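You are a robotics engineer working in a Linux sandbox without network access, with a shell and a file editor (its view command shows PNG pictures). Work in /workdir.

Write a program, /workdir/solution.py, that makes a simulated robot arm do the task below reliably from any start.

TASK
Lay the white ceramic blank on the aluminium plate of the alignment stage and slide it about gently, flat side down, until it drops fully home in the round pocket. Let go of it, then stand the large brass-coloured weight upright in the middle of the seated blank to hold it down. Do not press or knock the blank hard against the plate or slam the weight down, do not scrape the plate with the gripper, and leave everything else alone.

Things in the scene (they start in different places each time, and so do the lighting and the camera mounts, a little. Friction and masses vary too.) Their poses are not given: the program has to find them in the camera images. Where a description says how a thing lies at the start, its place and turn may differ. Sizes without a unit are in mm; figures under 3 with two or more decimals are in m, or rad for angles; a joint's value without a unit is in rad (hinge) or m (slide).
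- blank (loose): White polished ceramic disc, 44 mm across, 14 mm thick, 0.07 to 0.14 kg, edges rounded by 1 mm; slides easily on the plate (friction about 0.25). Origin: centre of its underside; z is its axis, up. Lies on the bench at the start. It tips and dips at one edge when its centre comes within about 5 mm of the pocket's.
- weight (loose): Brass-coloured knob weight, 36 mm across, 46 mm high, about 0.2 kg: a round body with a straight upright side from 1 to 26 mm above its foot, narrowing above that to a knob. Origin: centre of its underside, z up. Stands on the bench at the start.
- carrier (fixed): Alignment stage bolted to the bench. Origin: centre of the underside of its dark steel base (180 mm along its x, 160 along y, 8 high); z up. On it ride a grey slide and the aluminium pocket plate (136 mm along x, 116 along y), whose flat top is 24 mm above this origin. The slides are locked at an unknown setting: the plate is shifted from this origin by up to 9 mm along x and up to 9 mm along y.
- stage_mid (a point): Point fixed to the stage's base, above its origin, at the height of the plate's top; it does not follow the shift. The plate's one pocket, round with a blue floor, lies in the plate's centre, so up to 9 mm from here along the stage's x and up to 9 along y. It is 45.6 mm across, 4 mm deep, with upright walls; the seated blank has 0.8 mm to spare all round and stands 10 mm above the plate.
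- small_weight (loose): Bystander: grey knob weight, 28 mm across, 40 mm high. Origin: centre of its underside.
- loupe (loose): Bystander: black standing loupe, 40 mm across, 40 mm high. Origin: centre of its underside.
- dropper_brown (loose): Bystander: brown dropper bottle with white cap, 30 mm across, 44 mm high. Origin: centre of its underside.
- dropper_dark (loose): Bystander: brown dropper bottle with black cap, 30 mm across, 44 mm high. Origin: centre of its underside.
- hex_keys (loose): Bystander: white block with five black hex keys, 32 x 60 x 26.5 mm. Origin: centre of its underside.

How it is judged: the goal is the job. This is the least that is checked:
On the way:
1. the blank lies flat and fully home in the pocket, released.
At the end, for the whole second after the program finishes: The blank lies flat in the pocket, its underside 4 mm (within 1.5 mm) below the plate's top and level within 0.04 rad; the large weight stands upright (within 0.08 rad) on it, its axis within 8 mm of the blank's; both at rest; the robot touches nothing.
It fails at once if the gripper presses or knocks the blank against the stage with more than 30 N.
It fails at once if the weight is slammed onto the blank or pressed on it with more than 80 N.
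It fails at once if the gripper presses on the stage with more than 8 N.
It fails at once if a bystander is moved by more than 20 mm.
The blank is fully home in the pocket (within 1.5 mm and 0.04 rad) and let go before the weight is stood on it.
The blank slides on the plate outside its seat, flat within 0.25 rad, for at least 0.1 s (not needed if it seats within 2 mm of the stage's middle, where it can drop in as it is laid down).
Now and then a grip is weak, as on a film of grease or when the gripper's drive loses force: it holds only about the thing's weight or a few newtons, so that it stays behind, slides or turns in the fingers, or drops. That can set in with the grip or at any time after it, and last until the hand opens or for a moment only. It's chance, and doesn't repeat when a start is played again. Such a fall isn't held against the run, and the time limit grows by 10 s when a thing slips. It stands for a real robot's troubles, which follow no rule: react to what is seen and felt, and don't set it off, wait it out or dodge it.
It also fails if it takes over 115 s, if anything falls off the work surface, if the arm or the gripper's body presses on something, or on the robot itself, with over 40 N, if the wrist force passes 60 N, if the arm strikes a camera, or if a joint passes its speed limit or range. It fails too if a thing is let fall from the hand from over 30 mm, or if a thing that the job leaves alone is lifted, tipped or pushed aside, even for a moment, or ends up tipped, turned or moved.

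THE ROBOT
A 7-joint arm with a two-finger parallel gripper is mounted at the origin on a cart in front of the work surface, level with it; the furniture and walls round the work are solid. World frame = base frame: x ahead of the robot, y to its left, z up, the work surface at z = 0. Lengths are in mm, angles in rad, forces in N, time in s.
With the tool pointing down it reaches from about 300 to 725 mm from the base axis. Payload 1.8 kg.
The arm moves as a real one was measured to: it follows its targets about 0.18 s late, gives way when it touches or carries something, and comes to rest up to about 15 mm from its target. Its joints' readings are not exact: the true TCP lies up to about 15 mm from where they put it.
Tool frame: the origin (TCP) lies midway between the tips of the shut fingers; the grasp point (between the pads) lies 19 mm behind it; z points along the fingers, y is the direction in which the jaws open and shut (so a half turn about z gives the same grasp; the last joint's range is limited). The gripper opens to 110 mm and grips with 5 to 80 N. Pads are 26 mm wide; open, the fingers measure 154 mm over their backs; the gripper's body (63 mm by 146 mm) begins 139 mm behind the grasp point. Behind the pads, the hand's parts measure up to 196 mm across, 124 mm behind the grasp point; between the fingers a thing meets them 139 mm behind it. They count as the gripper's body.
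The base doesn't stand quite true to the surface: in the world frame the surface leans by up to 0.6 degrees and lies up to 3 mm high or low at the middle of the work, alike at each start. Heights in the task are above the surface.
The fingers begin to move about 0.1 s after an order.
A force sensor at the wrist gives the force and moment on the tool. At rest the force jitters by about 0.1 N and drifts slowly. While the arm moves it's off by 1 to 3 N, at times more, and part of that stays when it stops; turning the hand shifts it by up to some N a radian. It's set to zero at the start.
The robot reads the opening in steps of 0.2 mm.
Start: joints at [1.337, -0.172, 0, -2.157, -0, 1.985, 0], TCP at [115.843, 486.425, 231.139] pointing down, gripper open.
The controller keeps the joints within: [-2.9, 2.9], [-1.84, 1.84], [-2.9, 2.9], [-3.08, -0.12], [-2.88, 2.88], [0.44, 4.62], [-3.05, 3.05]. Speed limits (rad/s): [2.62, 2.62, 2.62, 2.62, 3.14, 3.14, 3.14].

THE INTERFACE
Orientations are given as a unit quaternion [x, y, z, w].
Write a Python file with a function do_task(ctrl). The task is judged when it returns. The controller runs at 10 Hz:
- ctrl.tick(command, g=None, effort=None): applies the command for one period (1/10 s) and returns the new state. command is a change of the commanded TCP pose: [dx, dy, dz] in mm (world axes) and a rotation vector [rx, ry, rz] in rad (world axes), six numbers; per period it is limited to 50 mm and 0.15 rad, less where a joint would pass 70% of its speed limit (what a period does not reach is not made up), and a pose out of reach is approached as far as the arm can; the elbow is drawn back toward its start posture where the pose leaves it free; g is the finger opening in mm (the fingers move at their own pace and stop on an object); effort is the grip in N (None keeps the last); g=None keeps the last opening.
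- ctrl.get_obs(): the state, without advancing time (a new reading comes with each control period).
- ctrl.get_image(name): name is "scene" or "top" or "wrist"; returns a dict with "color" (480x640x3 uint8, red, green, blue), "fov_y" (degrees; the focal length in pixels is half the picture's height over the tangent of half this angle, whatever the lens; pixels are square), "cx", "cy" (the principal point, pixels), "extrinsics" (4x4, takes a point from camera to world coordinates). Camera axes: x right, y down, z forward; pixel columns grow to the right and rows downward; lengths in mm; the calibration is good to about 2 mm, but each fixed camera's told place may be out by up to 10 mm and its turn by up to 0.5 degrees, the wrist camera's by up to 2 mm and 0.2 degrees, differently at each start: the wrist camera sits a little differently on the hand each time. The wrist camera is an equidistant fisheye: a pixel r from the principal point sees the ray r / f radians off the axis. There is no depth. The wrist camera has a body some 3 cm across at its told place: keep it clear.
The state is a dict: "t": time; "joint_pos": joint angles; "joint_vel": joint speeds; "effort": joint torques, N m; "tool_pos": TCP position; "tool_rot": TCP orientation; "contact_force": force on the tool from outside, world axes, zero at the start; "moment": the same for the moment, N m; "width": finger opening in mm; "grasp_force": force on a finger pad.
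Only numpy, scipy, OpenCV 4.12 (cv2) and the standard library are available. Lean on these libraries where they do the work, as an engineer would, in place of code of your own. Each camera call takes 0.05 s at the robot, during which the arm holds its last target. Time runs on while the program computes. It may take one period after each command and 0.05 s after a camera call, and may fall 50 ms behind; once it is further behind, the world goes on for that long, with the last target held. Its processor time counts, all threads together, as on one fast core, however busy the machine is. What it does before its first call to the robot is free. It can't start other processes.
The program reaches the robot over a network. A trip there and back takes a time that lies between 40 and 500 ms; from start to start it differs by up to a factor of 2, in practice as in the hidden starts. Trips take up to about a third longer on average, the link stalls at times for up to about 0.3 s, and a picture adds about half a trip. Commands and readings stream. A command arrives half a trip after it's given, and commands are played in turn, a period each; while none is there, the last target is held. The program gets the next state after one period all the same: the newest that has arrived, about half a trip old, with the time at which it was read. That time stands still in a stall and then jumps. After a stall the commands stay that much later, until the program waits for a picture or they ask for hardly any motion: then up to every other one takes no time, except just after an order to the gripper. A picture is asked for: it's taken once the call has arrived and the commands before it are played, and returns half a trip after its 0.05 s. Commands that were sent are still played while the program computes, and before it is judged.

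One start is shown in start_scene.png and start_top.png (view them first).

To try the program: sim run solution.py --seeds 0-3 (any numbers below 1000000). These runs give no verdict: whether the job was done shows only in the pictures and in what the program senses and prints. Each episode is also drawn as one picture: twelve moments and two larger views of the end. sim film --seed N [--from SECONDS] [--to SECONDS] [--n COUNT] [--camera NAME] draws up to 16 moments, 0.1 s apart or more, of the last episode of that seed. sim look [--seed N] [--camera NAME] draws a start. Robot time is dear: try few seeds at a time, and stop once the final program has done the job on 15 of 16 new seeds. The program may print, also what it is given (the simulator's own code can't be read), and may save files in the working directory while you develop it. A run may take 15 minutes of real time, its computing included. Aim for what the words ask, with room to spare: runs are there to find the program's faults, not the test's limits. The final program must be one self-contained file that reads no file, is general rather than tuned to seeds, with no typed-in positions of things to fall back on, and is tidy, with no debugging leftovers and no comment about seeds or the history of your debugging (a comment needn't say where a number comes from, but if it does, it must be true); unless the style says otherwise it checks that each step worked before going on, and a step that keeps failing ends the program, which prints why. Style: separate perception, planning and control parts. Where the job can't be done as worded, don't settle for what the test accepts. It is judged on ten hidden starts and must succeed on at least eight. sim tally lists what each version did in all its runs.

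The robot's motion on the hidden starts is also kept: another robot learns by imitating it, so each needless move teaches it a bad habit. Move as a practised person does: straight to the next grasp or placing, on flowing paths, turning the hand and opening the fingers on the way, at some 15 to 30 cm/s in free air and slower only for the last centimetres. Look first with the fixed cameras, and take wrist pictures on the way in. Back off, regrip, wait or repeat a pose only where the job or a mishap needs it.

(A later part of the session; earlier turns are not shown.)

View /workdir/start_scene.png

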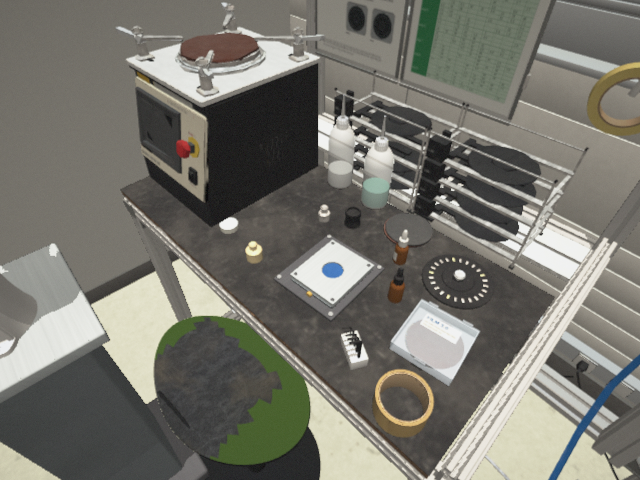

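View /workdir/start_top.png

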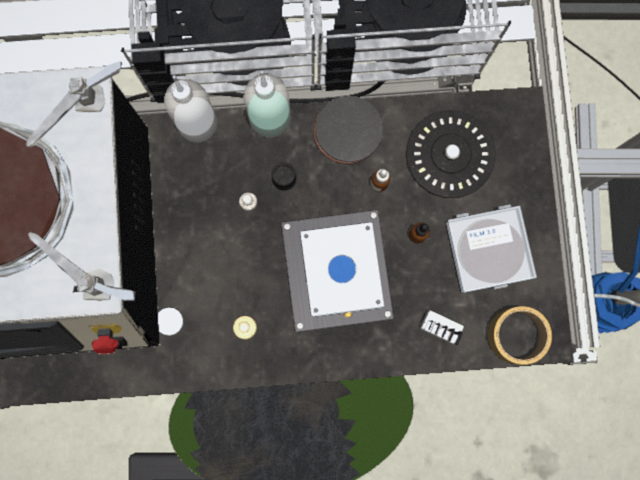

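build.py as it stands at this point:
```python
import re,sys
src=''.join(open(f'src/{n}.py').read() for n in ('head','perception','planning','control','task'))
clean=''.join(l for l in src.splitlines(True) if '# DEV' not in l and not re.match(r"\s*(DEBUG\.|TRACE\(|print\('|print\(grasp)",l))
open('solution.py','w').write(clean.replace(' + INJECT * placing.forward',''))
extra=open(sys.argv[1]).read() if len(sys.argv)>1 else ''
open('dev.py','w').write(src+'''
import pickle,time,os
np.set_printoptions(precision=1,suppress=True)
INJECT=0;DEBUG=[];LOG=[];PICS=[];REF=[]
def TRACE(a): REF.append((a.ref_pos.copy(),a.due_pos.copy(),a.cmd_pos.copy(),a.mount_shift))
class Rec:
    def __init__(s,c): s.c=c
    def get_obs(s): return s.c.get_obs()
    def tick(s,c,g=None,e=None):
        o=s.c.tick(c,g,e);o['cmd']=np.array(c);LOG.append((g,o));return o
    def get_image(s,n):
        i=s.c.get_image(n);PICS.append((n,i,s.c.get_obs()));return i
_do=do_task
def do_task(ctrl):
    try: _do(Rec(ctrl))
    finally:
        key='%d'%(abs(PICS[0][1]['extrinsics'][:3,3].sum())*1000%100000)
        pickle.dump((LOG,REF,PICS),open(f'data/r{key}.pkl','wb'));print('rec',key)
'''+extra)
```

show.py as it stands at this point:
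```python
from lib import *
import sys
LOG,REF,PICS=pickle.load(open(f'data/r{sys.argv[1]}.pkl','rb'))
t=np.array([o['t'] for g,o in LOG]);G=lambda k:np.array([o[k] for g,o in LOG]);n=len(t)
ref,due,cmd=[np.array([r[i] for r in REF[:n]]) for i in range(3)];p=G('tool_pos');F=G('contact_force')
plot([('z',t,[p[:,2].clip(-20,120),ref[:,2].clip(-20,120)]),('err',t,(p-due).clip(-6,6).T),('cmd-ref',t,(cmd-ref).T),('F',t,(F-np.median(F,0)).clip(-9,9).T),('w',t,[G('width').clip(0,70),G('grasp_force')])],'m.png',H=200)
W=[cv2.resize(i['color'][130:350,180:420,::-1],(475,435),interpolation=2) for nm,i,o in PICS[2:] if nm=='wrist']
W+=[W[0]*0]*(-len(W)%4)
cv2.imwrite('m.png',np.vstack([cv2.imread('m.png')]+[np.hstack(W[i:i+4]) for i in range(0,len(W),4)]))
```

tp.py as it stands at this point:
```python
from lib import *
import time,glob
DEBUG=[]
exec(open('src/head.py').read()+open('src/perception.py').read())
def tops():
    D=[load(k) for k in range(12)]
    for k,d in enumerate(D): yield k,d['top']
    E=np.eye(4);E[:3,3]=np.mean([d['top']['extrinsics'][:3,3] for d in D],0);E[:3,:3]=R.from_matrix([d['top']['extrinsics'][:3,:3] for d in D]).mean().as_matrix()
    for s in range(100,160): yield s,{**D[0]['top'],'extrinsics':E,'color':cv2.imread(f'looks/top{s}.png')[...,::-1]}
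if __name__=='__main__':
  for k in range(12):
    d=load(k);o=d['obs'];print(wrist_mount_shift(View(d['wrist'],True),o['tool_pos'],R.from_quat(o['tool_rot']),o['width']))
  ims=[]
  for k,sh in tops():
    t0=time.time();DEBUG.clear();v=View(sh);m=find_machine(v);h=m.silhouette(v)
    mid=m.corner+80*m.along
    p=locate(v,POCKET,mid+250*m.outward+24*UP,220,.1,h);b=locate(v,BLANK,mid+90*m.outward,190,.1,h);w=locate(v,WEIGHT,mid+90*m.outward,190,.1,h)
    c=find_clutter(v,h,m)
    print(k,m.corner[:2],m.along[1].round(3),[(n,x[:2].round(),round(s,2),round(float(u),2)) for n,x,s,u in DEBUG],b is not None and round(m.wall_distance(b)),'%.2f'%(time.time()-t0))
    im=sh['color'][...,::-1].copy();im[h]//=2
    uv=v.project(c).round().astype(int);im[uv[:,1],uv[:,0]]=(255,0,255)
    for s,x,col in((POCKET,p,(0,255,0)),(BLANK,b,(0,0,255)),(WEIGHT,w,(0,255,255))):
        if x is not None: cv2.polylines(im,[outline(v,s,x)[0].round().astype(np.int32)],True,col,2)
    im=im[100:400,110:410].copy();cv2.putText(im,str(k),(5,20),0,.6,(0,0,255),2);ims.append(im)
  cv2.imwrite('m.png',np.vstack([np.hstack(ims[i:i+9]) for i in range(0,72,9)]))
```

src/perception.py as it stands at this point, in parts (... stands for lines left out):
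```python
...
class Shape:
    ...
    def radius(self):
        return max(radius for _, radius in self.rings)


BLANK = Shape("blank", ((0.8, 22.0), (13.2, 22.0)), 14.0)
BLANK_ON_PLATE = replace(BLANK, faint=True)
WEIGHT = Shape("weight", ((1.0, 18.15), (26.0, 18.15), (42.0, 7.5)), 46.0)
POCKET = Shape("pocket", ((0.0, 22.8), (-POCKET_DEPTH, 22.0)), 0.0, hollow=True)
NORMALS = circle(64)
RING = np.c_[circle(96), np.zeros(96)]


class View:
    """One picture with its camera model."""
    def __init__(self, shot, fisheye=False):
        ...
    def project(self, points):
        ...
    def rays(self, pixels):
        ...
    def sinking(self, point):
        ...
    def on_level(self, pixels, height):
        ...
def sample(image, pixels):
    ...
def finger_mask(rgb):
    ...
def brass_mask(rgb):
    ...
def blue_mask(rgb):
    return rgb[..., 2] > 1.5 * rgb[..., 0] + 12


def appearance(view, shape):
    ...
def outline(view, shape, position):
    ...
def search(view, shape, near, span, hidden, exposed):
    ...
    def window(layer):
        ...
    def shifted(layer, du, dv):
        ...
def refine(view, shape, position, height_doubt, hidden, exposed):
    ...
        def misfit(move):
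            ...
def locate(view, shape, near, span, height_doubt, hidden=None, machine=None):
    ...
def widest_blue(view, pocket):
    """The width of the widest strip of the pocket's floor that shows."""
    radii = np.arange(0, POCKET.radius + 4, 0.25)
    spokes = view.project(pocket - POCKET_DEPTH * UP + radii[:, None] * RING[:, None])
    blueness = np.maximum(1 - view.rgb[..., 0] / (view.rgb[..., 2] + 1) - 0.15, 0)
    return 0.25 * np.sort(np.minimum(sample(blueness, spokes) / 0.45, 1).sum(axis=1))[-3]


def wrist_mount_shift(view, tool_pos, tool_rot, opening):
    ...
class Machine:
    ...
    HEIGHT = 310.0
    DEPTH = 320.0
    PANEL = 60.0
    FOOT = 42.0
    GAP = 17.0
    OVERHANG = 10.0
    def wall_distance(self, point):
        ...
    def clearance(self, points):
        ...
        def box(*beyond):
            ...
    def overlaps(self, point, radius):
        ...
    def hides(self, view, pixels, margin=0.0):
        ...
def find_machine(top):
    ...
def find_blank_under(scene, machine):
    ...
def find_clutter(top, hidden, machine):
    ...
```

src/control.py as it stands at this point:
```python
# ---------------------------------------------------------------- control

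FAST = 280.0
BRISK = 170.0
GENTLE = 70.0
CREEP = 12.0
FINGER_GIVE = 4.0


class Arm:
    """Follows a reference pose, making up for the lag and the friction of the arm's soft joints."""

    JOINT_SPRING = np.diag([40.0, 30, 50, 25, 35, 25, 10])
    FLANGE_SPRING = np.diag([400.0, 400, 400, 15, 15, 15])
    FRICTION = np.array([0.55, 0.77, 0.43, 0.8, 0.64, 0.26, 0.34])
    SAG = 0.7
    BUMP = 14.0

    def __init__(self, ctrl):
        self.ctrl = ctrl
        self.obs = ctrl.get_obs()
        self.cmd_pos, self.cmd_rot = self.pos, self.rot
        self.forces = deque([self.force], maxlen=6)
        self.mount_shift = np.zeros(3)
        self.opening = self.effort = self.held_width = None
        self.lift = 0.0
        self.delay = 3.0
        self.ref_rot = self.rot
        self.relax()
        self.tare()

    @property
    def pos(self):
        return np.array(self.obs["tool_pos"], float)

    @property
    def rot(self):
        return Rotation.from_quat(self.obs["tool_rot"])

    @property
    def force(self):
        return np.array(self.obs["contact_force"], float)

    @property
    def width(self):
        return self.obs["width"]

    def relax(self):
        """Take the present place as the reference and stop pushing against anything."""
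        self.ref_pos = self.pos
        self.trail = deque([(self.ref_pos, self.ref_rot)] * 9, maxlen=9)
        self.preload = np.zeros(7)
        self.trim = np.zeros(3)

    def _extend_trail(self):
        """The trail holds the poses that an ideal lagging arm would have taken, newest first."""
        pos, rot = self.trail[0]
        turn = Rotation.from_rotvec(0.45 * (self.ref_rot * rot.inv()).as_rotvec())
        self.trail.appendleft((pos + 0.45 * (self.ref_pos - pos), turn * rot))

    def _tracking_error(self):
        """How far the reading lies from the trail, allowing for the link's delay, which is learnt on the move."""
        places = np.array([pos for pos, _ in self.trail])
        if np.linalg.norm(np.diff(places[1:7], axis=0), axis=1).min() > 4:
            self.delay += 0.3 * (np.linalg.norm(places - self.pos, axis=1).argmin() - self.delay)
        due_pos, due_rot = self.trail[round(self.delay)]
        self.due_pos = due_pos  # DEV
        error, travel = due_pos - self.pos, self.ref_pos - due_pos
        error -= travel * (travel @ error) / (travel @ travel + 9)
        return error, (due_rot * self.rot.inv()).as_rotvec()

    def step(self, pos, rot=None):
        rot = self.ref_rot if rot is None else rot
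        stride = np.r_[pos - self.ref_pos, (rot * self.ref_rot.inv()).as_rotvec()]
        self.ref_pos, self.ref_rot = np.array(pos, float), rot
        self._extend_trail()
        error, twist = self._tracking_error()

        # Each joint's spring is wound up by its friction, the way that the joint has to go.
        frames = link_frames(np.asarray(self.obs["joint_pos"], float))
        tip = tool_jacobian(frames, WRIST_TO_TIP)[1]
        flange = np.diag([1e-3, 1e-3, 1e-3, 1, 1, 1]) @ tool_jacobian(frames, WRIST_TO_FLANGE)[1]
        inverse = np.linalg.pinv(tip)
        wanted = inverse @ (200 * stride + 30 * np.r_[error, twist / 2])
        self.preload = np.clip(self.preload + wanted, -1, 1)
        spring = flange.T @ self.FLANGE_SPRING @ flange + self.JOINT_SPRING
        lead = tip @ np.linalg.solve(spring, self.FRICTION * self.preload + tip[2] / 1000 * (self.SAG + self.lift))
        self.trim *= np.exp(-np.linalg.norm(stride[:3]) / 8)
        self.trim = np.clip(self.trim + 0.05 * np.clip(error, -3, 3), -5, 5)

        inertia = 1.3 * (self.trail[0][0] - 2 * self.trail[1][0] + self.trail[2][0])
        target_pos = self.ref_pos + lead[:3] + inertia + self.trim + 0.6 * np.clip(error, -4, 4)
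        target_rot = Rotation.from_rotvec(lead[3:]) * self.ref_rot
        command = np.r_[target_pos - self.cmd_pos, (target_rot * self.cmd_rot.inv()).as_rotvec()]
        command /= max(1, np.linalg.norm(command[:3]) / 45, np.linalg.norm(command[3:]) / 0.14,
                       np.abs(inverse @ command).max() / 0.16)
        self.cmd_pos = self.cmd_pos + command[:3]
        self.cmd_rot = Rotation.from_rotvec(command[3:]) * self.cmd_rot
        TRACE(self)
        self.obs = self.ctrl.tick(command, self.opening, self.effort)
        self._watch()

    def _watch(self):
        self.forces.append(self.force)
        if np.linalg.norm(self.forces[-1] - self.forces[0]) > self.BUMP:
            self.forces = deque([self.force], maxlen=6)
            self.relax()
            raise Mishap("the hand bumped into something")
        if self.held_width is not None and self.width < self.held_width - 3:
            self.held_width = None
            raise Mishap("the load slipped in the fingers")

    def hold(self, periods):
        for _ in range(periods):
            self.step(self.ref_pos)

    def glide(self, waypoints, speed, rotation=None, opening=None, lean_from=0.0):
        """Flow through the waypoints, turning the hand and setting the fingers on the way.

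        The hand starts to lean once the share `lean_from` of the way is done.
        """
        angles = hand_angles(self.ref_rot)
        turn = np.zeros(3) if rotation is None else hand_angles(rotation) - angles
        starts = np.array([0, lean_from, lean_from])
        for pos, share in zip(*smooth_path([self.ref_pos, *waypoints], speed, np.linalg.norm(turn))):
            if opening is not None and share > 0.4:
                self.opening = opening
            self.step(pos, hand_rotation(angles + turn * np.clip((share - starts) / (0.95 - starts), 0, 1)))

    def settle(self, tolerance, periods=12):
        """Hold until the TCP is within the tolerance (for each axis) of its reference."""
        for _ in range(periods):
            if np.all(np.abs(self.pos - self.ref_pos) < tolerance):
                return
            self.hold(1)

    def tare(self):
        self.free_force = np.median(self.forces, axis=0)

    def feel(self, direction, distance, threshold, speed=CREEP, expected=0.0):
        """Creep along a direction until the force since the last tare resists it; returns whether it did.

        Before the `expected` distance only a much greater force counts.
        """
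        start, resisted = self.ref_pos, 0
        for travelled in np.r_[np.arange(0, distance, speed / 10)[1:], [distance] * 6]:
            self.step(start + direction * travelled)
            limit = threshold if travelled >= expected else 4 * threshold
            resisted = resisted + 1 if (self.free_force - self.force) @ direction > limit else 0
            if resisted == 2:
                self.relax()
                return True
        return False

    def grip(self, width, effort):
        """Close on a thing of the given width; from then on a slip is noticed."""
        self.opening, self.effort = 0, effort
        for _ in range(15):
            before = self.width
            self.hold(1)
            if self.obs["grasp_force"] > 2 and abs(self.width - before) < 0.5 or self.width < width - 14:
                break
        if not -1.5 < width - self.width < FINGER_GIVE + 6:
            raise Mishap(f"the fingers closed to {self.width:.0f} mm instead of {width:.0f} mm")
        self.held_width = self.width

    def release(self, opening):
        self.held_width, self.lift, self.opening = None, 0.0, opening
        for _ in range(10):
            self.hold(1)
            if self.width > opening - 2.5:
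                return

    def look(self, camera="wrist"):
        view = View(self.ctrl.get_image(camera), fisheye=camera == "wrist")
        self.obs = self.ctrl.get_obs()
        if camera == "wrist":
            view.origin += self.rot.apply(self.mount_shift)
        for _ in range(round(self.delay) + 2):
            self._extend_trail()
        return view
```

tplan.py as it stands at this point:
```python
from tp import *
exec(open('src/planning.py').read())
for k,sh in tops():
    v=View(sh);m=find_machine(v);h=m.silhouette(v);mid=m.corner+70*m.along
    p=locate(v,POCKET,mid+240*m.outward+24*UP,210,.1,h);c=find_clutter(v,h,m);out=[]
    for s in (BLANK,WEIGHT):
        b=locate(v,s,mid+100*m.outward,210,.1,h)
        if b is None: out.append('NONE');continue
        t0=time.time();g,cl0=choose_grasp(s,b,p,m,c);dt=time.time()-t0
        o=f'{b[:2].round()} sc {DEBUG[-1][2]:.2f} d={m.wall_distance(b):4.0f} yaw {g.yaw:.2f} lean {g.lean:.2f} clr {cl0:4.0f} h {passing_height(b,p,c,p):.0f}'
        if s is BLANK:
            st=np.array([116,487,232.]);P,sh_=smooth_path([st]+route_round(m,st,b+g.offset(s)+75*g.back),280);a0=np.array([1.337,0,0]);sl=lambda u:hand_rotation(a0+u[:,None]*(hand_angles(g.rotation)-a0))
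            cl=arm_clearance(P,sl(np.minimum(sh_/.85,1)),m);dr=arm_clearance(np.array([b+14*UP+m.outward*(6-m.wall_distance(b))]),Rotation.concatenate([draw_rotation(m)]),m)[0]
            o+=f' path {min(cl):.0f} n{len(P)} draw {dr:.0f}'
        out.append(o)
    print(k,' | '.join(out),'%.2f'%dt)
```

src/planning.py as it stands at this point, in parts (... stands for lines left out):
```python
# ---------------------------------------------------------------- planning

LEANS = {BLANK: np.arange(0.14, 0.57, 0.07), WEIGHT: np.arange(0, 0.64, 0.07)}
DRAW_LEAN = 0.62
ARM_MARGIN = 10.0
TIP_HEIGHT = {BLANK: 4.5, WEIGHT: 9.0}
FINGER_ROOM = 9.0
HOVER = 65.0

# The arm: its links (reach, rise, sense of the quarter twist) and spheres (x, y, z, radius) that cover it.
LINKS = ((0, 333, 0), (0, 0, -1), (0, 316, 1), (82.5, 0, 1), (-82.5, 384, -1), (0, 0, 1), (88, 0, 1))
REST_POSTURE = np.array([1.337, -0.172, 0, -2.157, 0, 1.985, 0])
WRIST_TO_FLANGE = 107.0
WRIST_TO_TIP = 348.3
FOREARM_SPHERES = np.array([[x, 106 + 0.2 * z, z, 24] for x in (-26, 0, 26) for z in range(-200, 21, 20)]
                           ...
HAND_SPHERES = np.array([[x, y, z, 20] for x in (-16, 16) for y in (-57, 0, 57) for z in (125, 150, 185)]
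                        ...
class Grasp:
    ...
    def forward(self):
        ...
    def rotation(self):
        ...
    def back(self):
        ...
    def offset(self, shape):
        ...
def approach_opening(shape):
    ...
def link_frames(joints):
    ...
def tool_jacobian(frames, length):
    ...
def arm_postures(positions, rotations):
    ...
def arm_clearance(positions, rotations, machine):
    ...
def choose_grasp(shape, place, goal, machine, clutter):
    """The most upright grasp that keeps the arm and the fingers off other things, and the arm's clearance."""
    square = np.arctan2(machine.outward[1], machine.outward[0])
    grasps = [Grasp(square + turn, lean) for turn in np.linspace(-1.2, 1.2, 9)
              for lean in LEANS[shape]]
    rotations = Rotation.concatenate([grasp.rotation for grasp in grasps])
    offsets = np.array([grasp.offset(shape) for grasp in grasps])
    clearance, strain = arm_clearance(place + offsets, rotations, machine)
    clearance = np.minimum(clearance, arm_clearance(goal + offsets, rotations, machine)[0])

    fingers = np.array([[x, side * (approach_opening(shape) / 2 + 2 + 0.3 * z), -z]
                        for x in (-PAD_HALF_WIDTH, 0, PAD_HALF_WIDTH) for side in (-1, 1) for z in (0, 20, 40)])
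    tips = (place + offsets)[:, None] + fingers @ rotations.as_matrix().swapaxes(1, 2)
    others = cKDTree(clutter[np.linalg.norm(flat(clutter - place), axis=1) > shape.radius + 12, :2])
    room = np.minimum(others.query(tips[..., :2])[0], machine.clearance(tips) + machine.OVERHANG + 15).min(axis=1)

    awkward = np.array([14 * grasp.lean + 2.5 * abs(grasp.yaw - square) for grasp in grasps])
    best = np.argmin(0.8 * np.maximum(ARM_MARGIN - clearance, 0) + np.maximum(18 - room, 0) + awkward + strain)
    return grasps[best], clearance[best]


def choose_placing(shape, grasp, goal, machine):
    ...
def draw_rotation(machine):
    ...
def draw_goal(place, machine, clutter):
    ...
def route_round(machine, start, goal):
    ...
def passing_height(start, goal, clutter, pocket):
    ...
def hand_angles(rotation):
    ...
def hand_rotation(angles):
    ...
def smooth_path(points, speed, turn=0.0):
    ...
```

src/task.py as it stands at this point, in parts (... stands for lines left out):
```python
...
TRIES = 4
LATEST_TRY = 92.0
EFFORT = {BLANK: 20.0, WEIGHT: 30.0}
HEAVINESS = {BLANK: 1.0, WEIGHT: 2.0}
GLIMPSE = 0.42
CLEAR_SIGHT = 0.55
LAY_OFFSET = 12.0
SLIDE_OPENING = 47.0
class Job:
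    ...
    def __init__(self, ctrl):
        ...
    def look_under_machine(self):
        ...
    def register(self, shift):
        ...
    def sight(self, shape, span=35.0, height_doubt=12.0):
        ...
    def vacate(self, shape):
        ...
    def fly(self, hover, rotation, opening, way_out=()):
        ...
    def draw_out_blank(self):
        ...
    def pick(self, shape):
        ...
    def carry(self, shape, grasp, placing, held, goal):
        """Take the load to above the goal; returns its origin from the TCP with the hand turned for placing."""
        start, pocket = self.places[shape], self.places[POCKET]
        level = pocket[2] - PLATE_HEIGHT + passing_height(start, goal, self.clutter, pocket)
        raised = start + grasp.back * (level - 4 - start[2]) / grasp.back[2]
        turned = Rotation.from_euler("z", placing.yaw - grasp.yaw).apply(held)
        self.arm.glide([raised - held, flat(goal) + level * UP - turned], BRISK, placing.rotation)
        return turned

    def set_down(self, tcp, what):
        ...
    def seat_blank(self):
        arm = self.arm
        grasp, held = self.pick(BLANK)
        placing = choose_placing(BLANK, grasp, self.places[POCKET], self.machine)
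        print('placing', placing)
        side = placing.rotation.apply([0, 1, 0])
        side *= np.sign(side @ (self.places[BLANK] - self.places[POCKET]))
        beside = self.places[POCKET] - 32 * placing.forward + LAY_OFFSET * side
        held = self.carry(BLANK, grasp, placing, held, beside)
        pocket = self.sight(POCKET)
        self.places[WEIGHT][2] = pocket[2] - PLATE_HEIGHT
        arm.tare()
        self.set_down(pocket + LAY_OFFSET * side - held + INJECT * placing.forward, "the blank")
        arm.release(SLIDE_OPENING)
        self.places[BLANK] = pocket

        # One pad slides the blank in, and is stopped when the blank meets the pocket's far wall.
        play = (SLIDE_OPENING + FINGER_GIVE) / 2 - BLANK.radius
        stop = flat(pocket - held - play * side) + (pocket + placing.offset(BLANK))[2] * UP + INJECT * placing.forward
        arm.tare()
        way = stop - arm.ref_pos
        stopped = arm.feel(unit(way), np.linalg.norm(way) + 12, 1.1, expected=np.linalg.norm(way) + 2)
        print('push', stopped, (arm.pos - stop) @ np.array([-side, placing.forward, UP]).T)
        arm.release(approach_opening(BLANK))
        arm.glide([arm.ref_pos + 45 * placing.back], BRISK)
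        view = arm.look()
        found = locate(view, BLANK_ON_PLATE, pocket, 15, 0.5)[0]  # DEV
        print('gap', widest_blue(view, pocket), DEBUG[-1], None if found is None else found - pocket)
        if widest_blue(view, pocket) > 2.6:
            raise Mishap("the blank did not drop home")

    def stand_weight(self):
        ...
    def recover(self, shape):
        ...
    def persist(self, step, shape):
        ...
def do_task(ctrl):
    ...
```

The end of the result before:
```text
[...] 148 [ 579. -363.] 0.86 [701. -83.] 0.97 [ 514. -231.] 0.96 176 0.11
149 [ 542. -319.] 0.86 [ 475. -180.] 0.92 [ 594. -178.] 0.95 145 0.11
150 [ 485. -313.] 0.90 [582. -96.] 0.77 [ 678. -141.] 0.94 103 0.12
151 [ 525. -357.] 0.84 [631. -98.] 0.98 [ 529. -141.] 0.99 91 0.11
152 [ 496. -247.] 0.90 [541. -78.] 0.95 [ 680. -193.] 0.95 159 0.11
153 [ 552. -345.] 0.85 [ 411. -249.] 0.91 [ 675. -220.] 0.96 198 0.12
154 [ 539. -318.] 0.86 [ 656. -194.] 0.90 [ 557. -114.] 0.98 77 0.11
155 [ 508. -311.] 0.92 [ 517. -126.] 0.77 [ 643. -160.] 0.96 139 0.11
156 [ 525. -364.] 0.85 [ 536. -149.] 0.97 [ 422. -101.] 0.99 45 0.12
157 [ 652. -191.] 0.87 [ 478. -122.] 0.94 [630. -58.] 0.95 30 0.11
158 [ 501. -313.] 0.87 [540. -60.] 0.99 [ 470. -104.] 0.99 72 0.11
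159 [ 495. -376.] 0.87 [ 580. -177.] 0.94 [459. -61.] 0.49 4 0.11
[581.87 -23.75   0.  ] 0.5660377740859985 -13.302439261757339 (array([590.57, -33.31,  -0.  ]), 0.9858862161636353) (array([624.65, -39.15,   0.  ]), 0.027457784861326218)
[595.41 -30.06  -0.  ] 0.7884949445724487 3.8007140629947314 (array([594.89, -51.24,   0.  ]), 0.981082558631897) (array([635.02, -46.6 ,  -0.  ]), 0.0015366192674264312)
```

```bash
cd /workdir; python3 build.py; sim run dev.py --seeds 144,107,128,100 | sed 's/np.float64//g;s/array//g'
```

```text
seed 144: ran (37.86 s, 0.28 s of it while the program computed)
  peaks (forces smoothed over 0.04 s; joint_speed as a share of its limit): {'wrist_N': 4.16, 'joint_speed': 0.56}
  printed:
    top ('pocket', ([ 565.7, -283.1,   24. ]), 0.87)
    top ('weight', ([ 580.2, -127.9,    0. ]), 0.86)
    top ('blank', ([583.1, -24.1,   0. ]), 0.57)
    sight ('blank', ([590.9, -34.4,   0. ]), 0.99) [590.6 -33.3  -0. ] [ 8.7 -9.5 -0. ]
    touch [2.5 3.2 0.6] 8.697560738242661
    Grasp(yaw=(-1.4904818488584233), lean=(0.49000000000000005)) 19.114338119805247 29.999999999999993
    sight ('blank', ([615.3, -71.2,   0.6]), 0.99) [614.8 -71.6   1.4] [-3.2  3.4  0.8]
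    grip err [1.2 1.3 1.7] 38.61
    placing Grasp(yaw=(-1.6904818488584232), lean=(0.49000000000000005))
    sight ('pocket', ([ 569.7, -290.9,   24.6]), 0.72) [ 569.7 -290.2   25.7] [-2.9  3.1  1.1]
    down err [ 0.9  0.6 -1.3]
    push False [9.4 0.8 1.5]
    gap 0.168118 ('blank', ([ 567.7, -294.7,   25.7]), 0.8) [-1.2 -3.5 -0.1]
    Grasp(yaw=(-1.4904818488584233), lean=(0.35000000000000003)) 9.556548978504502 90.1469852744061
    sight ('weight', ([ 587.5, -136.9,    1.7]), 0.92) [ 587.9 -138.2    1.9] [-1.5 -0.5  0.2]
    grip err [-0.1  0.2  0.9] 32.01
    placing Grasp(yaw=(-1.4904818488584233), lean=(0.35000000000000003))
    down err [-0.3  0.4  0. ]
    sight ('weight', ([ 567.6, -288.4,   35.7]), 0.95) [ 567.3 -289.1   35.5] [-2.4  1.1 -0.2]
    done: the blank is seated and the weight stands on it
    rec 6899
seed 107: ran (37.68 s, 0.23 s of it while the program computed)
  peaks (forces smoothed over 0.04 s; joint_speed as a share of its limit): {'wrist_N': 5.16, 'joint_speed': 0.57}
  printed:
    top ('pocket', ([ 547.1, -282.3,   24. ]), 0.88)
    top ('weight', ([ 591.2, -108.4,    0. ]), 0.88)
    top ('blank', ([ 606.9, -312.2,    0. ]), 0.34)
    sight ('blank', ([525.7, -26.4,   0. ]), 0.87) [525.8 -26.5  -0. ] [-2.7 -0.5 -0. ]
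    touch [4.6 2.7 0.9] -2.000000000000014
    Grasp(yaw=(-2.0936506985850163), lean=(0.56)) 8.373510110622263 46.00000000000002
    sight ('blank', ([523.3, -92.7,   0.9]), 0.89) [523.2 -93.1   1.1] [3.9 4.8 0.2]
    grip err [0.8 1.2 0.3] 39.269999999999996
    placing Grasp(yaw=(-2.0936506985850163), lean=(0.56))
    sight ('pocket', ([ 541. , -279. ,   24.9]), 0.95) [ 541.  -279.4   25.1] [-2.9  4.8  0.2]
    down err [ 3.1  0.7 -1. ]
    push True [ 1.1  1.2 -0.8]
    gap 1.2558324 ('blank', ([ 538.1, -284. ,   25.1]), 0.61) [-2.5 -3.1  0. ]
    Grasp(yaw=(-1.4936506985850164), lean=(0.42000000000000004)) 10.770670634348413 62.410740111791306
    sight ('weight', ([ 586.7, -106.4,    1.1]), 0.88) [ 586.1 -108.6    2.9] [-2.4  0.3  1.8]
    grip err [0.6 0.4 0.5] 32.01
    placing Grasp(yaw=(-1.4936506985850164), lean=(0.42000000000000004))
    down err [0.8 0.3 1.6]
    sight ('weight', ([ 541.2, -276.6,   35.1]), 0.93) [ 541.1 -277.2   35. ] [ 0.1  2.2 -0.1]
    done: the blank is seated and the weight stands on it
    rec 55587
seed 128: ran (32.51 s, 0.3 s of it while the program computed)
  peaks (forces smoothed over 0.04 s; joint_speed as a share of its limit): {'wrist_N': 5.74, 'joint_speed': 0.45}
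  printed:
    top ('pocket', ([ 630.3, -310.6,   24. ]), 0.86)
    top ('weight', ([561.4, -30.8,   0. ]), 0.61)
    top ('blank', ([ 500.4, -204.1,    0. ]), 0.98)
    Grasp(yaw=(-1.1856384061891607), lean=(0.21000000000000002)) 12.100550733658572 160.74023439490207
    sight ('blank', ([ 494. , -210.8,    0. ]), 0.96) [ 493.9 -211.3   -1.5] [-5.3 -6.6 -1.5]
    grip err [ 0.  -1.7 -0.9] 39.93
    placing Grasp(yaw=(-1.3856384061891607), lean=(0.21000000000000002))
    sight ('pocket', ([ 620.9, -318.3,   22.5]), 0.87) [ 620.9 -319.    23.2] [-2.3 -2.3  0.6]
    down err [ 0.5  0.7 -0.9]
    push True [1.8 0.4 1.3]
    gap 0.7955204 ('blank', ([ 620.9, -322.2,   23.2]), 0.59) [ 0.7 -2.  -0. ]
    Grasp(yaw=(-1.4856384061891608), lean=(0.6300000000000001)) 9.922195506186583 -7.951943813094058
    sight ('weight', ([558.1, -39. ,  -0.8]), 1.01) [558.1 -39.4  -0.5] [ 1.7 -2.7  0.3]
    grip err [ 0.7  0.2 -0.1] 32.01
    placing Grasp(yaw=(-2.085638406189161), lean=(0.6300000000000001))
    down err [ 0.6  1.8 -1. ]
    sight ('weight', ([ 621.4, -316.4,   33.2]), 0.82) [ 620.8 -317.6   33.2] [-0.   1.4 -0. ]
    done: the blank is seated and the weight stands on it
    rec 85583
seed 100: ran (56.87 s, 0.39 s of it while the program computed)
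  peaks (forces smoothed over 0.04 s; joint_speed as a share of its limit): {'wrist_N': 4.98, 'joint_speed': 0.56}
  printed:
    top ('pocket', ([ 582.6, -300.7,   24. ]), 0.84)
    top ('weight', ([ 501.3, -138.2,    0. ]), 0.89)
    top ('blank', ([529.3, -59. ,   0. ]), 0.78)
    sight ('blank', ([526.4, -52.9,  -0. ]), 0.88) [526.6 -53.8   0. ] [-2.4  6.6  0. ]
    touch [5.  1.8 1. ] 27.554334148983443
    Grasp(yaw=(-2.0960065935652388), lean=(0.56)) -0.18580165142472538 46.0
    sight ('blank', ([555.4, -86. ,   1. ]), 0.92) [553.5 -88.3   3. ] [-0.1  4.8  1.9]
    grip err [-0.6  0.2  0.7] 37.455000000000005
    placing Grasp(yaw=(-2.0960065935652388), lean=(0.56))
    sight ('pocket', ([ 578.7, -295. ,   25. ]), 0.39) [ 577.6 -295.7   27.8] [-2.   0.5  2.8]
    at 17.7 s the pocket does not show in the wrist picture
    sight ('blank', ([548.4, -85.2,   3. ]), 0.81) [547.9 -86.1   3. ] [-5.6  2.2 -0. ]
    Grasp(yaw=(-1.7960065935652387), lean=(0.56)) 10.10268148074227 38.63764326191039
    sight ('blank', ([547.3, -88.3,   3. ]), 0.9) [547.6 -87.4   1.9] [-0.3 -1.3 -1. ]
    grip err [-0.8 -0.1  0.3] 38.28
    placing Grasp(yaw=(-1.7960065935652387), lean=(0.56))
    sight ('pocket', ([ 577.3, -295.8,   25. ]), 0.4) [ 577.2 -296.8   27.3] [-2.4 -0.6  2.2]
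    at 30.3 s the pocket does not show in the wrist picture
    sight ('blank', ([543.4, -86.4,   1.9]), 0.91) [543.3 -86.8   2.6] [-4.3  0.6  0.6]
    Grasp(yaw=(-1.7960065935652387), lean=(0.56)) 10.603791387350995 38.96694110648417
    sight ('blank', ([543.1, -86.5,   2.6]), 0.91) [543.5 -86.4   2.3] [ 0.2  0.4 -0.3]
    grip err [-1.  -0.3  0.4] 37.62
    placing Grasp(yaw=(-1.7960065935652387), lean=(0.56))
    sight ('pocket', ([ 577.9, -295.7,   25. ]), 0.42) [ 577.2 -297.    27.5] [-2.4 -0.8  2.4]
    at 42.9 s the pocket does not show in the wrist picture
    sight ('blank', ([539.8, -83.8,   2.3]), 0.86) [539.2 -85.3   2.3] [-4.3  1.2 -0. ]
    Grasp(yaw=(-1.7960065935652387), lean=(0.56)) 8.94107784542809 37.10491996705538
    sight ('blank', ([539.3, -83.9,   2.3]), 0.87) [539.6 -84.4   1.5] [ 0.4  0.9 -0.8]
    grip err [-0.7 -0.3  0.5] 38.445
    placing Grasp(yaw=(-1.7960065935652387), lean=(0.56))
    sight ('pocket', ([ 577.7, -296. ,   25. ]), 0.41) [ 577.2 -296.8   27.3] [-2.4 -0.7  2.2]
    at 55.5 s the pocket does not show in the wrist picture
    stopped: giving up on the blank: the pocket does not show in the wrist picture
    rec 73939
seed 100 drawn, picture: /workdir/pics/film_31_100.png
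seed 107 drawn, picture: /workdir/pics/film_31_107.png
seed 128 drawn, picture: /workdir/pics/film_31_128.png
seed 144 drawn, picture: /workdir/pics/film_31_144.png
4 run
```

```bash
cd /workdir; python3 show.py 6899; cp m.png m2.png; python3 show.py 73939; python3 -c "
import cv2;a=cv2.imread('m.png');cv2.imwrite('m.png',a[1000:1435])"
```

View /workdir/m2.png

View /workdir/m.png

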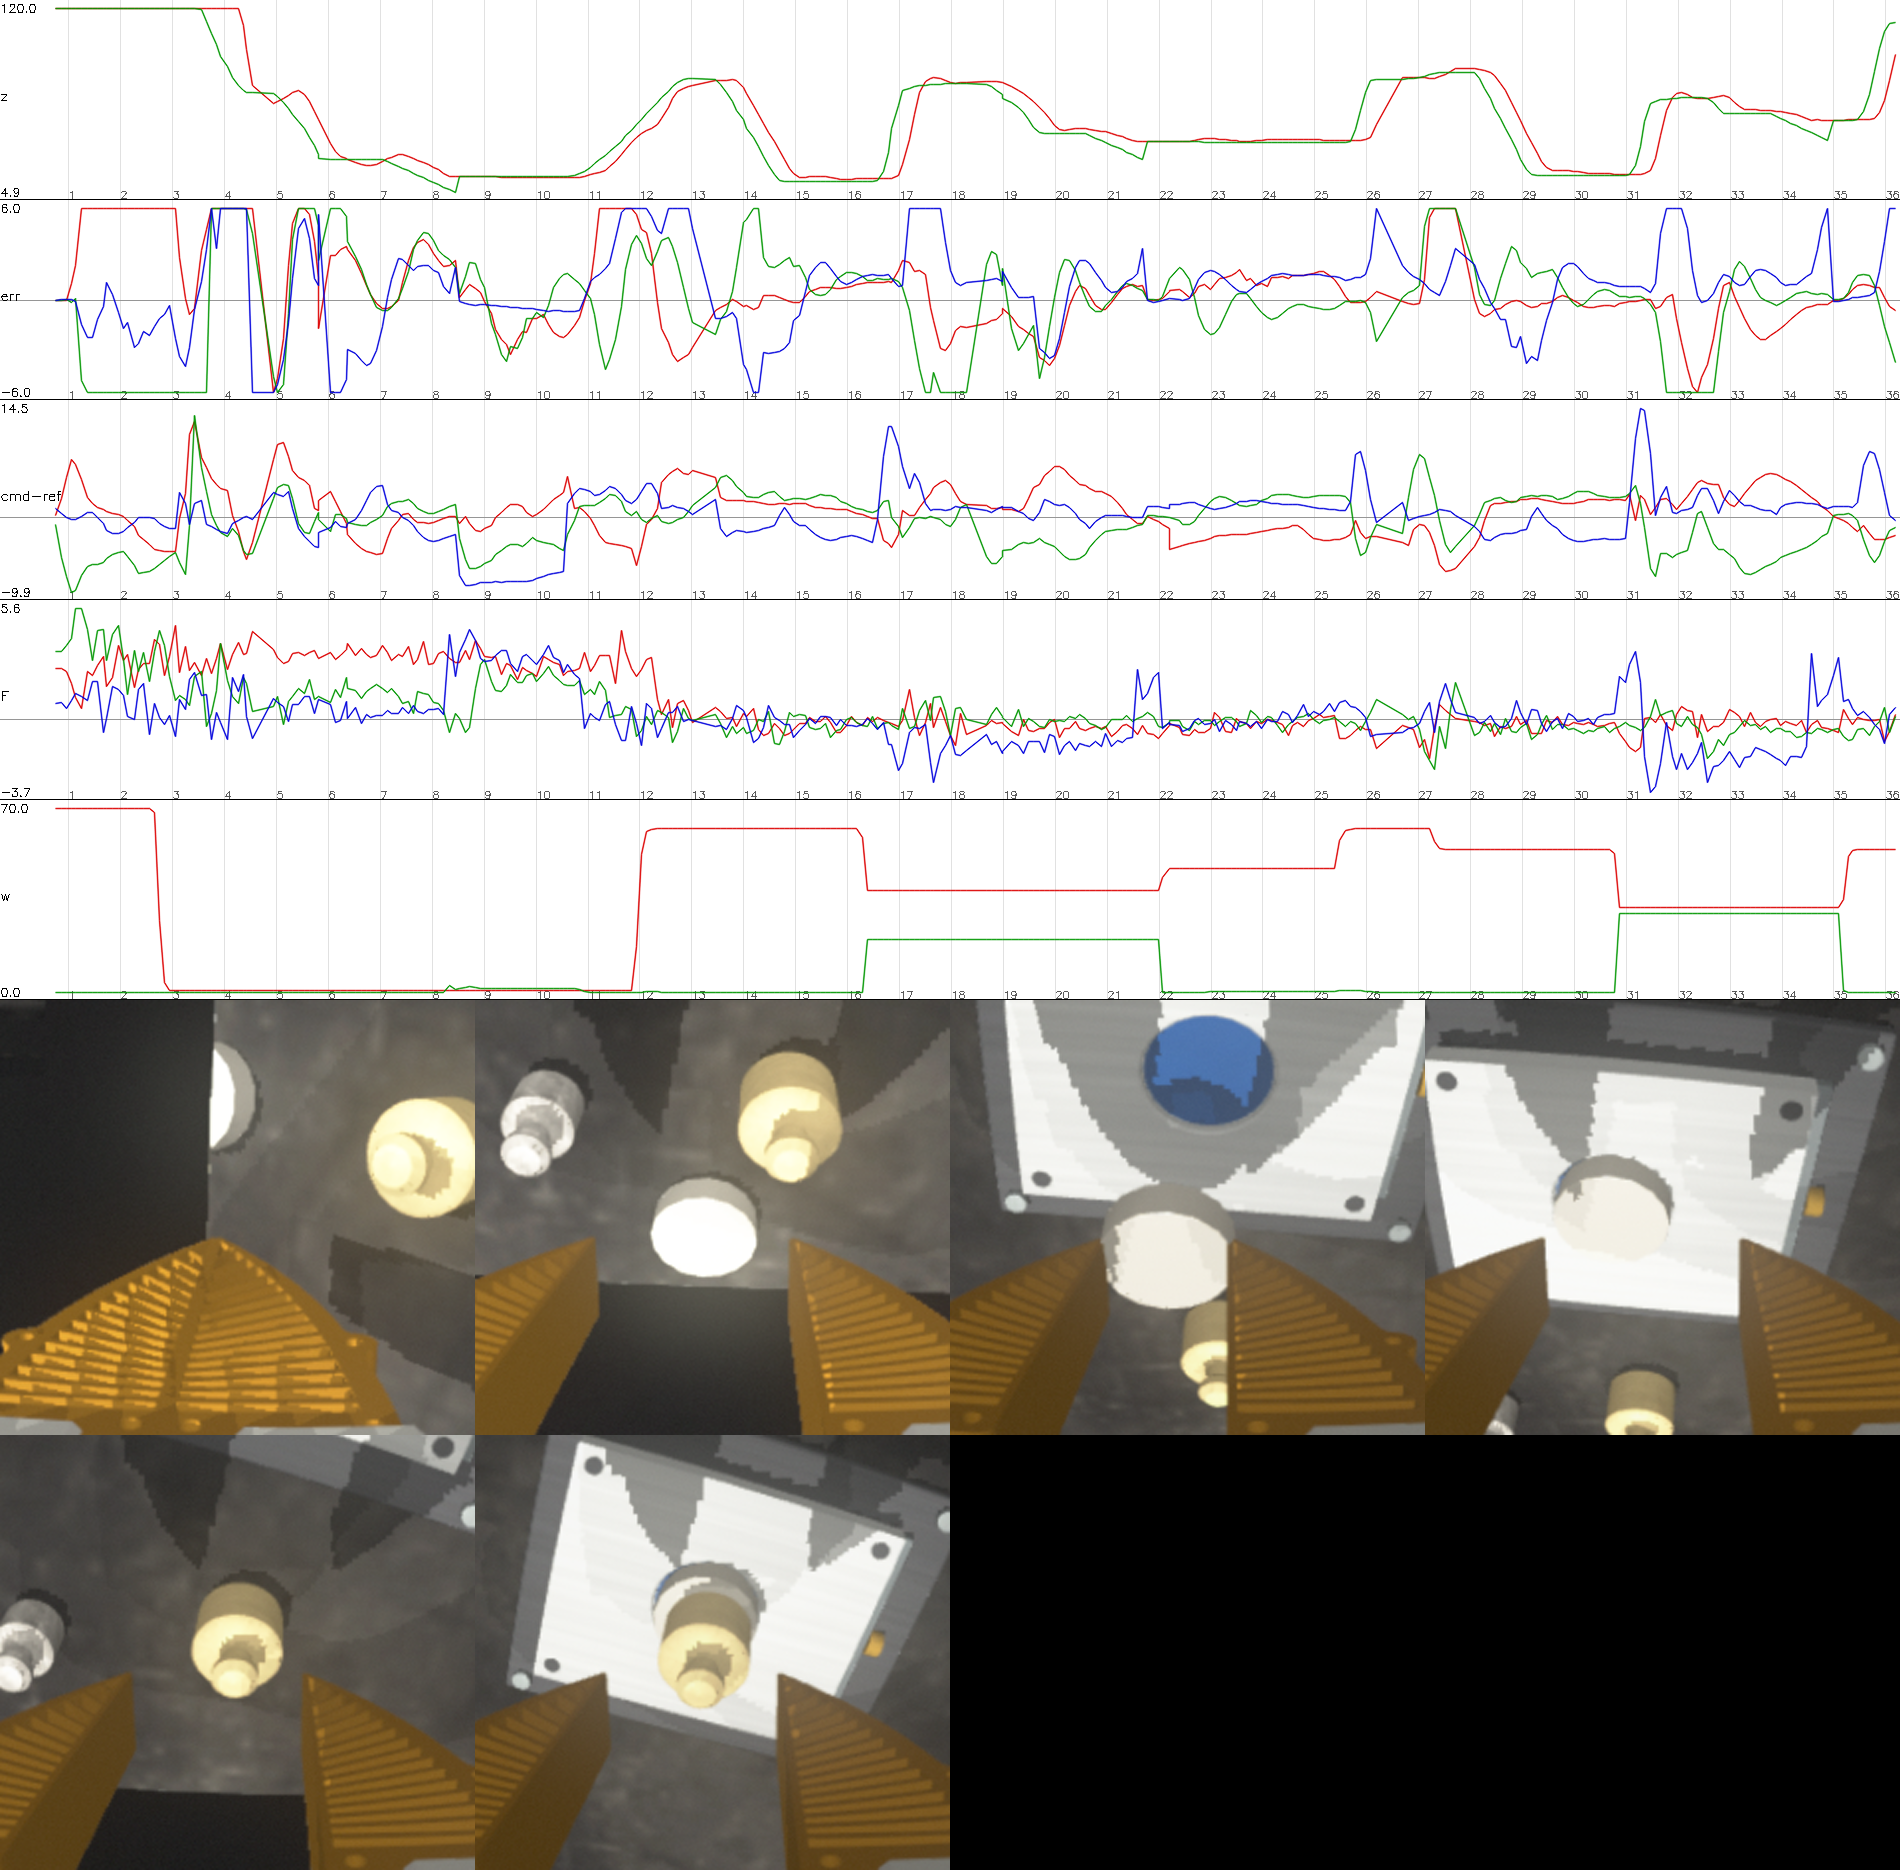

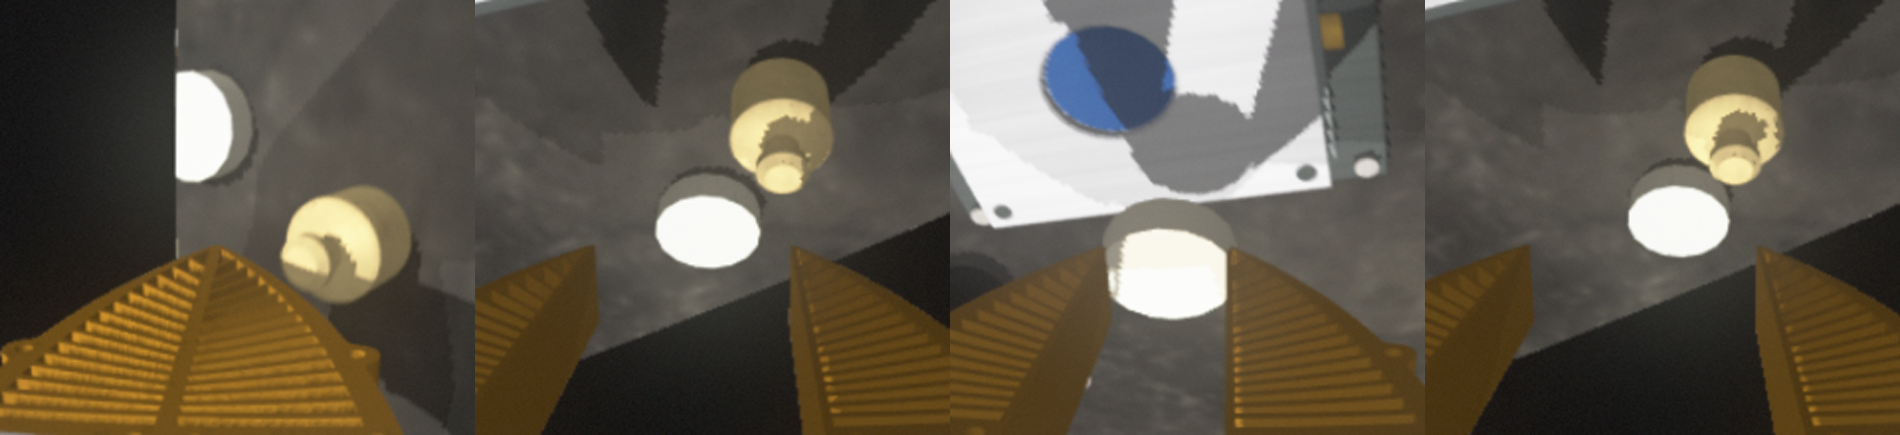

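```bash
cd /workdir; python3 - <<'E'
s=open('src/perception.py').read()
s=s.replace("rgb[..., 2] > 1.5 * rgb[..., 0] + 12","rgb[..., 2] > 1.3 * rgb[..., 0] + 10")
s=s.replace("sample(blueness, spokes) / 0.45","sample(blueness, spokes) / 0.3")
open('src/perception.py','w').write(s)
s=open('src/control.py').read()
s=s.replace("30 * np.r_[error","20 * np.r_[error").replace("0.6 * np.clip(error, -4, 4)","0.45 * np.clip(error, -5, 5)").replace("0.05 * np.clip(error","0.06 * np.clip(error")
open('src/control.py','w').write(s)
s=open('src/planning.py').read()
s=s.replace("""    fingers = np.array([[x, side * (approach_opening(shape) / 2 + 2 + 0.3 * z), -z]
                        for x in (-PAD_HALF_WIDTH, 0, PAD_HALF_WIDTH) for side in (-1, 1) for z in (0, 20, 40)])""","""    fingers = np.array([[x, side * y, -z] for x in (-PAD_HALF_WIDTH, 0, PAD_HALF_WIDTH) for side in (-1, 1)
                        for z in (0, 20, 40) for y in (shape.radius, approach_opening(shape) / 2 + 2 + 0.3 * z)])""")
open('src/planning.py','w').write(s)
s=open('src/task.py').read()
s=s.replace("        raised = start + grasp.back * (level - 4 - start[2]) / grasp.back[2]\n","""        off_wall = max(shape.radius + 12 - self.machine.wall_distance(start), 0) * self.machine.outward
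        raised = flat(start) + (level - 4) * UP + off_wall
""")
open('src/task.py','w').write(s)
E
cat > x_tip.py <<'E'
def _do(ctrl):
    j=Job(ctrl);a=j.arm
    for lean in (.14,.35,.56):
        g=Grasp(-1.9,lean)
        j.fly(j.places[POCKET]+g.offset(BLANK)+30*UP-32*g.forward,g.rotation,47)
        p=j.sight(POCKET);t=p+g.offset(BLANK)-36*g.forward
        a.glide([t+4*UP],GENTLE);a.settle(1.5);a.tare();ok=a.feel(-UP,25,1.2,8)
        print('lean',lean,ok,'corner above plate at contact',(a.pos+a.rot.apply([PAD_HALF_WIDTH,0,0])-p)[2],hand_angles(a.rot)*100)
        a.glide([a.ref_pos+20*UP],BRISK)
E
python3 build.py x_tip.py; sim run dev.py --seeds 100,3 | sed 's/np.float64//g;s/array//g'
```

```text
seed 100: ran (22.22 s, 0.16 s of it while the program computed)
  peaks (forces smoothed over 0.04 s; joint_speed as a share of its limit): {'wrist_N': 3.11, 'joint_speed': 0.38}
  printed:
    top ('pocket', ([ 582.6, -300.7,   24. ]), 0.89)
    top ('weight', ([ 501.3, -138.2,    0. ]), 0.89)
    top ('blank', ([529.3, -59. ,   0. ]), 0.78)
    sight ('pocket', ([ 581.3, -294. ,   24. ]), 0.91) [ 580.3 -295.7   30.2] [-1.7  6.2  6.2]
    lean 0.14 True corner above plate at contact -6.635396188782387 [-189.5   14.7   -0.1]
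    sight ('pocket', ([ 578.1, -296.1,   30.2]), 0.94) [ 578.1 -296.3   29.2] [-2.2 -0.6 -1. ]
    lean 0.35 True corner above plate at contact -6.5507809522301415 [-191.1   34.9   -0.9]
    sight ('pocket', ([ 576.4, -297.1,   29.2]), 0.94) [ 576.9 -296.7   28.2] [-1.2 -0.4 -1. ]
    lean 0.56 True corner above plate at contact -6.903569178793642 [-191.1   55.6   -1.3]
    rec 73939
seed 3: ran (21.82 s, 0.17 s of it while the program computed)
  peaks (forces smoothed over 0.04 s; joint_speed as a share of its limit): {'wrist_N': 3.2, 'joint_speed': 0.33}
  printed:
    top ('pocket', ([ 506.3, -296.5,   24. ]), 0.95)
    top ('weight', ([424.8, -79.2,   0. ]), 0.95)
    top ('blank', ([ 638.8, -113.4,    0. ]), 0.95)
    sight ('pocket', ([ 500.6, -294.1,   24. ]), 0.98) [ 500.3 -294.8   26.3] [-6.4  2.   2.3]
    lean 0.14 True corner above plate at contact -3.043671501866349 [-189.2   15.1    0.1]
    sight ('pocket', ([ 499.7, -294.4,   26.3]), 0.96) [ 499.5 -294.7   25.8] [-0.8  0.2 -0.6]
    lean 0.35 True corner above plate at contact -3.1840194871683067 [-191.    35.    -0.8]
    sight ('pocket', ([ 498.7, -295.1,   25.8]), 0.96) [ 498.4 -294.7   25.6] [-1.1  0.  -0.2]
    lean 0.56 True corner above plate at contact -3.9052999987501167 [-191.    55.7   -1.3]
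    rec 11038
seed 3 drawn, picture: /workdir/pics/film_33_3.png
seed 100 drawn, picture: /workdir/pics/film_33_100.png
2 run
```

```bash
cd /workdir; python3 - <<'E'
s=open('src/planning.py').read()
s=s.replace("BLANK: 4.5, WEIGHT: 9.0","BLANK: 3.0, WEIGHT: 7.0")
open('src/planning.py','w').write(s)
s=open('src/perception.py').read()
s=s.replace("((0.0, 22.8), (-POCKET_DEPTH, 22.0))","((0.0, 22.9), (-POCKET_DEPTH, 22.1))")
open('src/perception.py','w').write(s)
s=open('src/task.py').read()
s=s.replace("""        stop = flat(pocket - held - play * side) + (pocket + placing.offset(BLANK))[2] * UP + INJECT * placing.forward
""","""        height = (pocket + placing.offset(BLANK))[2]
        stop = flat(pocket - held - play * side) + np.clip(arm.pos[2], height - 4, height) * UP + INJECT * placing.forward
""")
open('src/task.py','w').write(s)
E
for v in 4 -4; do cat > x_inj.py <<E
INJECT=$v
def _do(ctrl):
    j=Job(ctrl);j.persist(j.seat_blank,BLANK)
E
python3 build.py x_inj.py; sim run dev.py --seeds $([ $v = 4 ] && echo 4,5 || echo 6,7) | sed 's/np.float64//g;s/array//g' | grep -v "top ("; done
```

```text
seed 4: ran (18.57 s, 0.21 s of it while the program computed)
  peaks (forces smoothed over 0.04 s; joint_speed as a share of its limit): {'wrist_N': 2.8, 'joint_speed': 0.45}
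  printed:
    Grasp(yaw=(-1.5019751213153156), lean=(0.56)) 28.28693830041366 51.61364920695199
    sight ('blank', ([ 531.3, -100. ,   -0. ]), 0.94) [ 530.6 -101.9    2.1] [  0.5 -10.4   2.1]
    grip err [ 1.1  0.3 -0.9] 39.434999999999995
    placing Grasp(yaw=(-1.9019751213153155), lean=(0.56))
    sight ('pocket', ([ 546.8, -362.6,   26.1]), 0.95) [ 547.4 -361.    24.5] [-0.2  0.7 -1.7]
    down err [ 0.6  0.  -0.2]
    push True [ 2.1 -0.6  0.2]
    gap 1.7389209 ('blank', ([ 546.1, -363.5,   24.5]), 0.6) [-1.3 -3.1  0. ]
    rec 84413
seed 5: ran (20.19 s, 0.2 s of it while the program computed)
  peaks (forces smoothed over 0.04 s; joint_speed as a share of its limit): {'wrist_N': 5.48, 'joint_speed': 0.29}
  printed:
    Grasp(yaw=(-1.7992296655566122), lean=(0.42000000000000004)) 10.023084343690421 22.334771821094527
    sight ('blank', ([436.3, -76. ,  -0. ]), 0.96) [437.1 -74.7  -2.1] [-3.9 -3.1 -2.1]
    grip err [1.  0.1 0.8] 39.93
    placing Grasp(yaw=(-1.7992296655566122), lean=(0.42000000000000004))
    sight ('pocket', ([ 519.2, -348.3,   21.9]), 0.98) [ 519.1 -348.6   22.5] [-2.  -1.5  0.6]
    down err [ 2.1  0.7 -1.6]
    push True [ 1.2 -1.  -0.1]
    gap 1.8264494 ('blank', ([ 519. , -354.1,   22.5]), 0.87) [ 0.1 -4.8 -0.3]
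    rec 90421
seed 4 drawn, picture: /workdir/pics/film_35_4.png
seed 5 drawn, picture: /workdir/pics/film_35_5.png
2 run
seed 6: ran (19.5 s, 0.23 s of it while the program computed)
  peaks (forces smoothed over 0.04 s; joint_speed as a share of its limit): {'wrist_N': 3.04, 'joint_speed': 0.44}
  printed:
    Grasp(yaw=(-1.4882344341166236), lean=(0.14)) 38.504042413118455 214.72899084524846
    sight ('blank', ([ 667.5, -251.8,   -0. ]), 0.98) [ 667.6 -252.3    1.4] [-7.5 -5.7  1.4]
    grip err [0.3 0.5 0.8] 39.765
    placing Grasp(yaw=(-1.4882344341166236), lean=(0.14))
    sight ('pocket', ([ 530.6, -354.1,   25.4]), 0.95) [ 530.4 -354.1   25.1] [-1.   2.5 -0.3]
    down err [ 0.9  0.9 -0.7]
    push True [-0.1  2.5  1.1]
    gap 1.6172483 ('blank', ([ 530.5, -357. ,   25.1]), 0.67) [-0.7 -1.8 -0. ]
    rec 82402
seed 7: ran (46.18 s, 0.43 s of it while the program computed)
  peaks (forces smoothed over 0.04 s; joint_speed as a share of its limit): {'wrist_N': 5.56, 'joint_speed': 0.45}
  printed:
    Grasp(yaw=(-1.486718445089419), lean=(0.49000000000000005)) 12.41930630993604 36.01115999932653
    sight ('blank', ([592.3, -79.4,  -0. ]), 0.98) [592.6 -78.9  -0.4] [-7.6 -6.9 -0.4]
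    grip err [0.8 0.6 0.1] 39.93
    placing Grasp(yaw=(-1.486718445089419), lean=(0.49000000000000005))
    sight ('pocket', ([ 553. , -218.5,   23.6]), 0.95) [ 552.8 -218.2   23. ] [-1.   1.7 -0.5]
    at 9.9 s the load slipped in the fingers
    sight ('blank', ([591.7, -78.7,  -0.4]), 0.9) [592.1 -78.8  -1.7] [-0.5  0.1 -1.3]
    Grasp(yaw=(-1.486718445089419), lean=(0.49000000000000005)) 13.655444985750599 35.8646002156066
    sight ('blank', ([592.1, -78.6,  -1.7]), 0.93) [592.2 -79.1  -1.7] [ 0.2 -0.2  0.1]
    grip err [-0.4 -1.   1. ] 37.785
    placing Grasp(yaw=(-1.486718445089419), lean=(0.49000000000000005))
    at 20.9 s the load slipped in the fingers
    sight ('blank', ([592.2, -65.1,  -1.7]), 0.78) [591.8 -64.8  -2.1] [-1.8 13.8 -0.4]
    sight ('blank', ([589.5, -67.2,  -2.1]), 0.85) [589.5 -66.5  -2.1] [-2.2 -1.7  0. ]
    touch [1.  1.1 1.3] 43.81269096354761
    Grasp(yaw=(-1.186718445089419), lean=(0.42000000000000004)) 15.178347015717783 46.0
    sight ('blank', ([593.4, -86.3,  -0.8]), 0.9) [592.3 -85.2  -2.3] [ 0.8  4.8 -1.5]
    grip err [1.8 1.6 0.7] 38.28
    placing Grasp(yaw=(-1.186718445089419), lean=(0.42000000000000004))
    sight ('pocket', ([ 552.3, -219.9,   24.3]), 0.96) [ 552.2 -219.2   23.2] [-0.7 -0.2 -1.1]
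    down err [ 0.8  0.1 -1.8]
    push True [0.6 2.4 0.7]
    gap 1.5535042 ('blank', ([ 552.2, -223. ,   23.2]), 0.69) [-0.1 -2.8 -0. ]
    rec 93811
seed 6 drawn, picture: /workdir/pics/film_37_6.png
seed 7 drawn, picture: /workdir/pics/film_37_7.png
2 run
```

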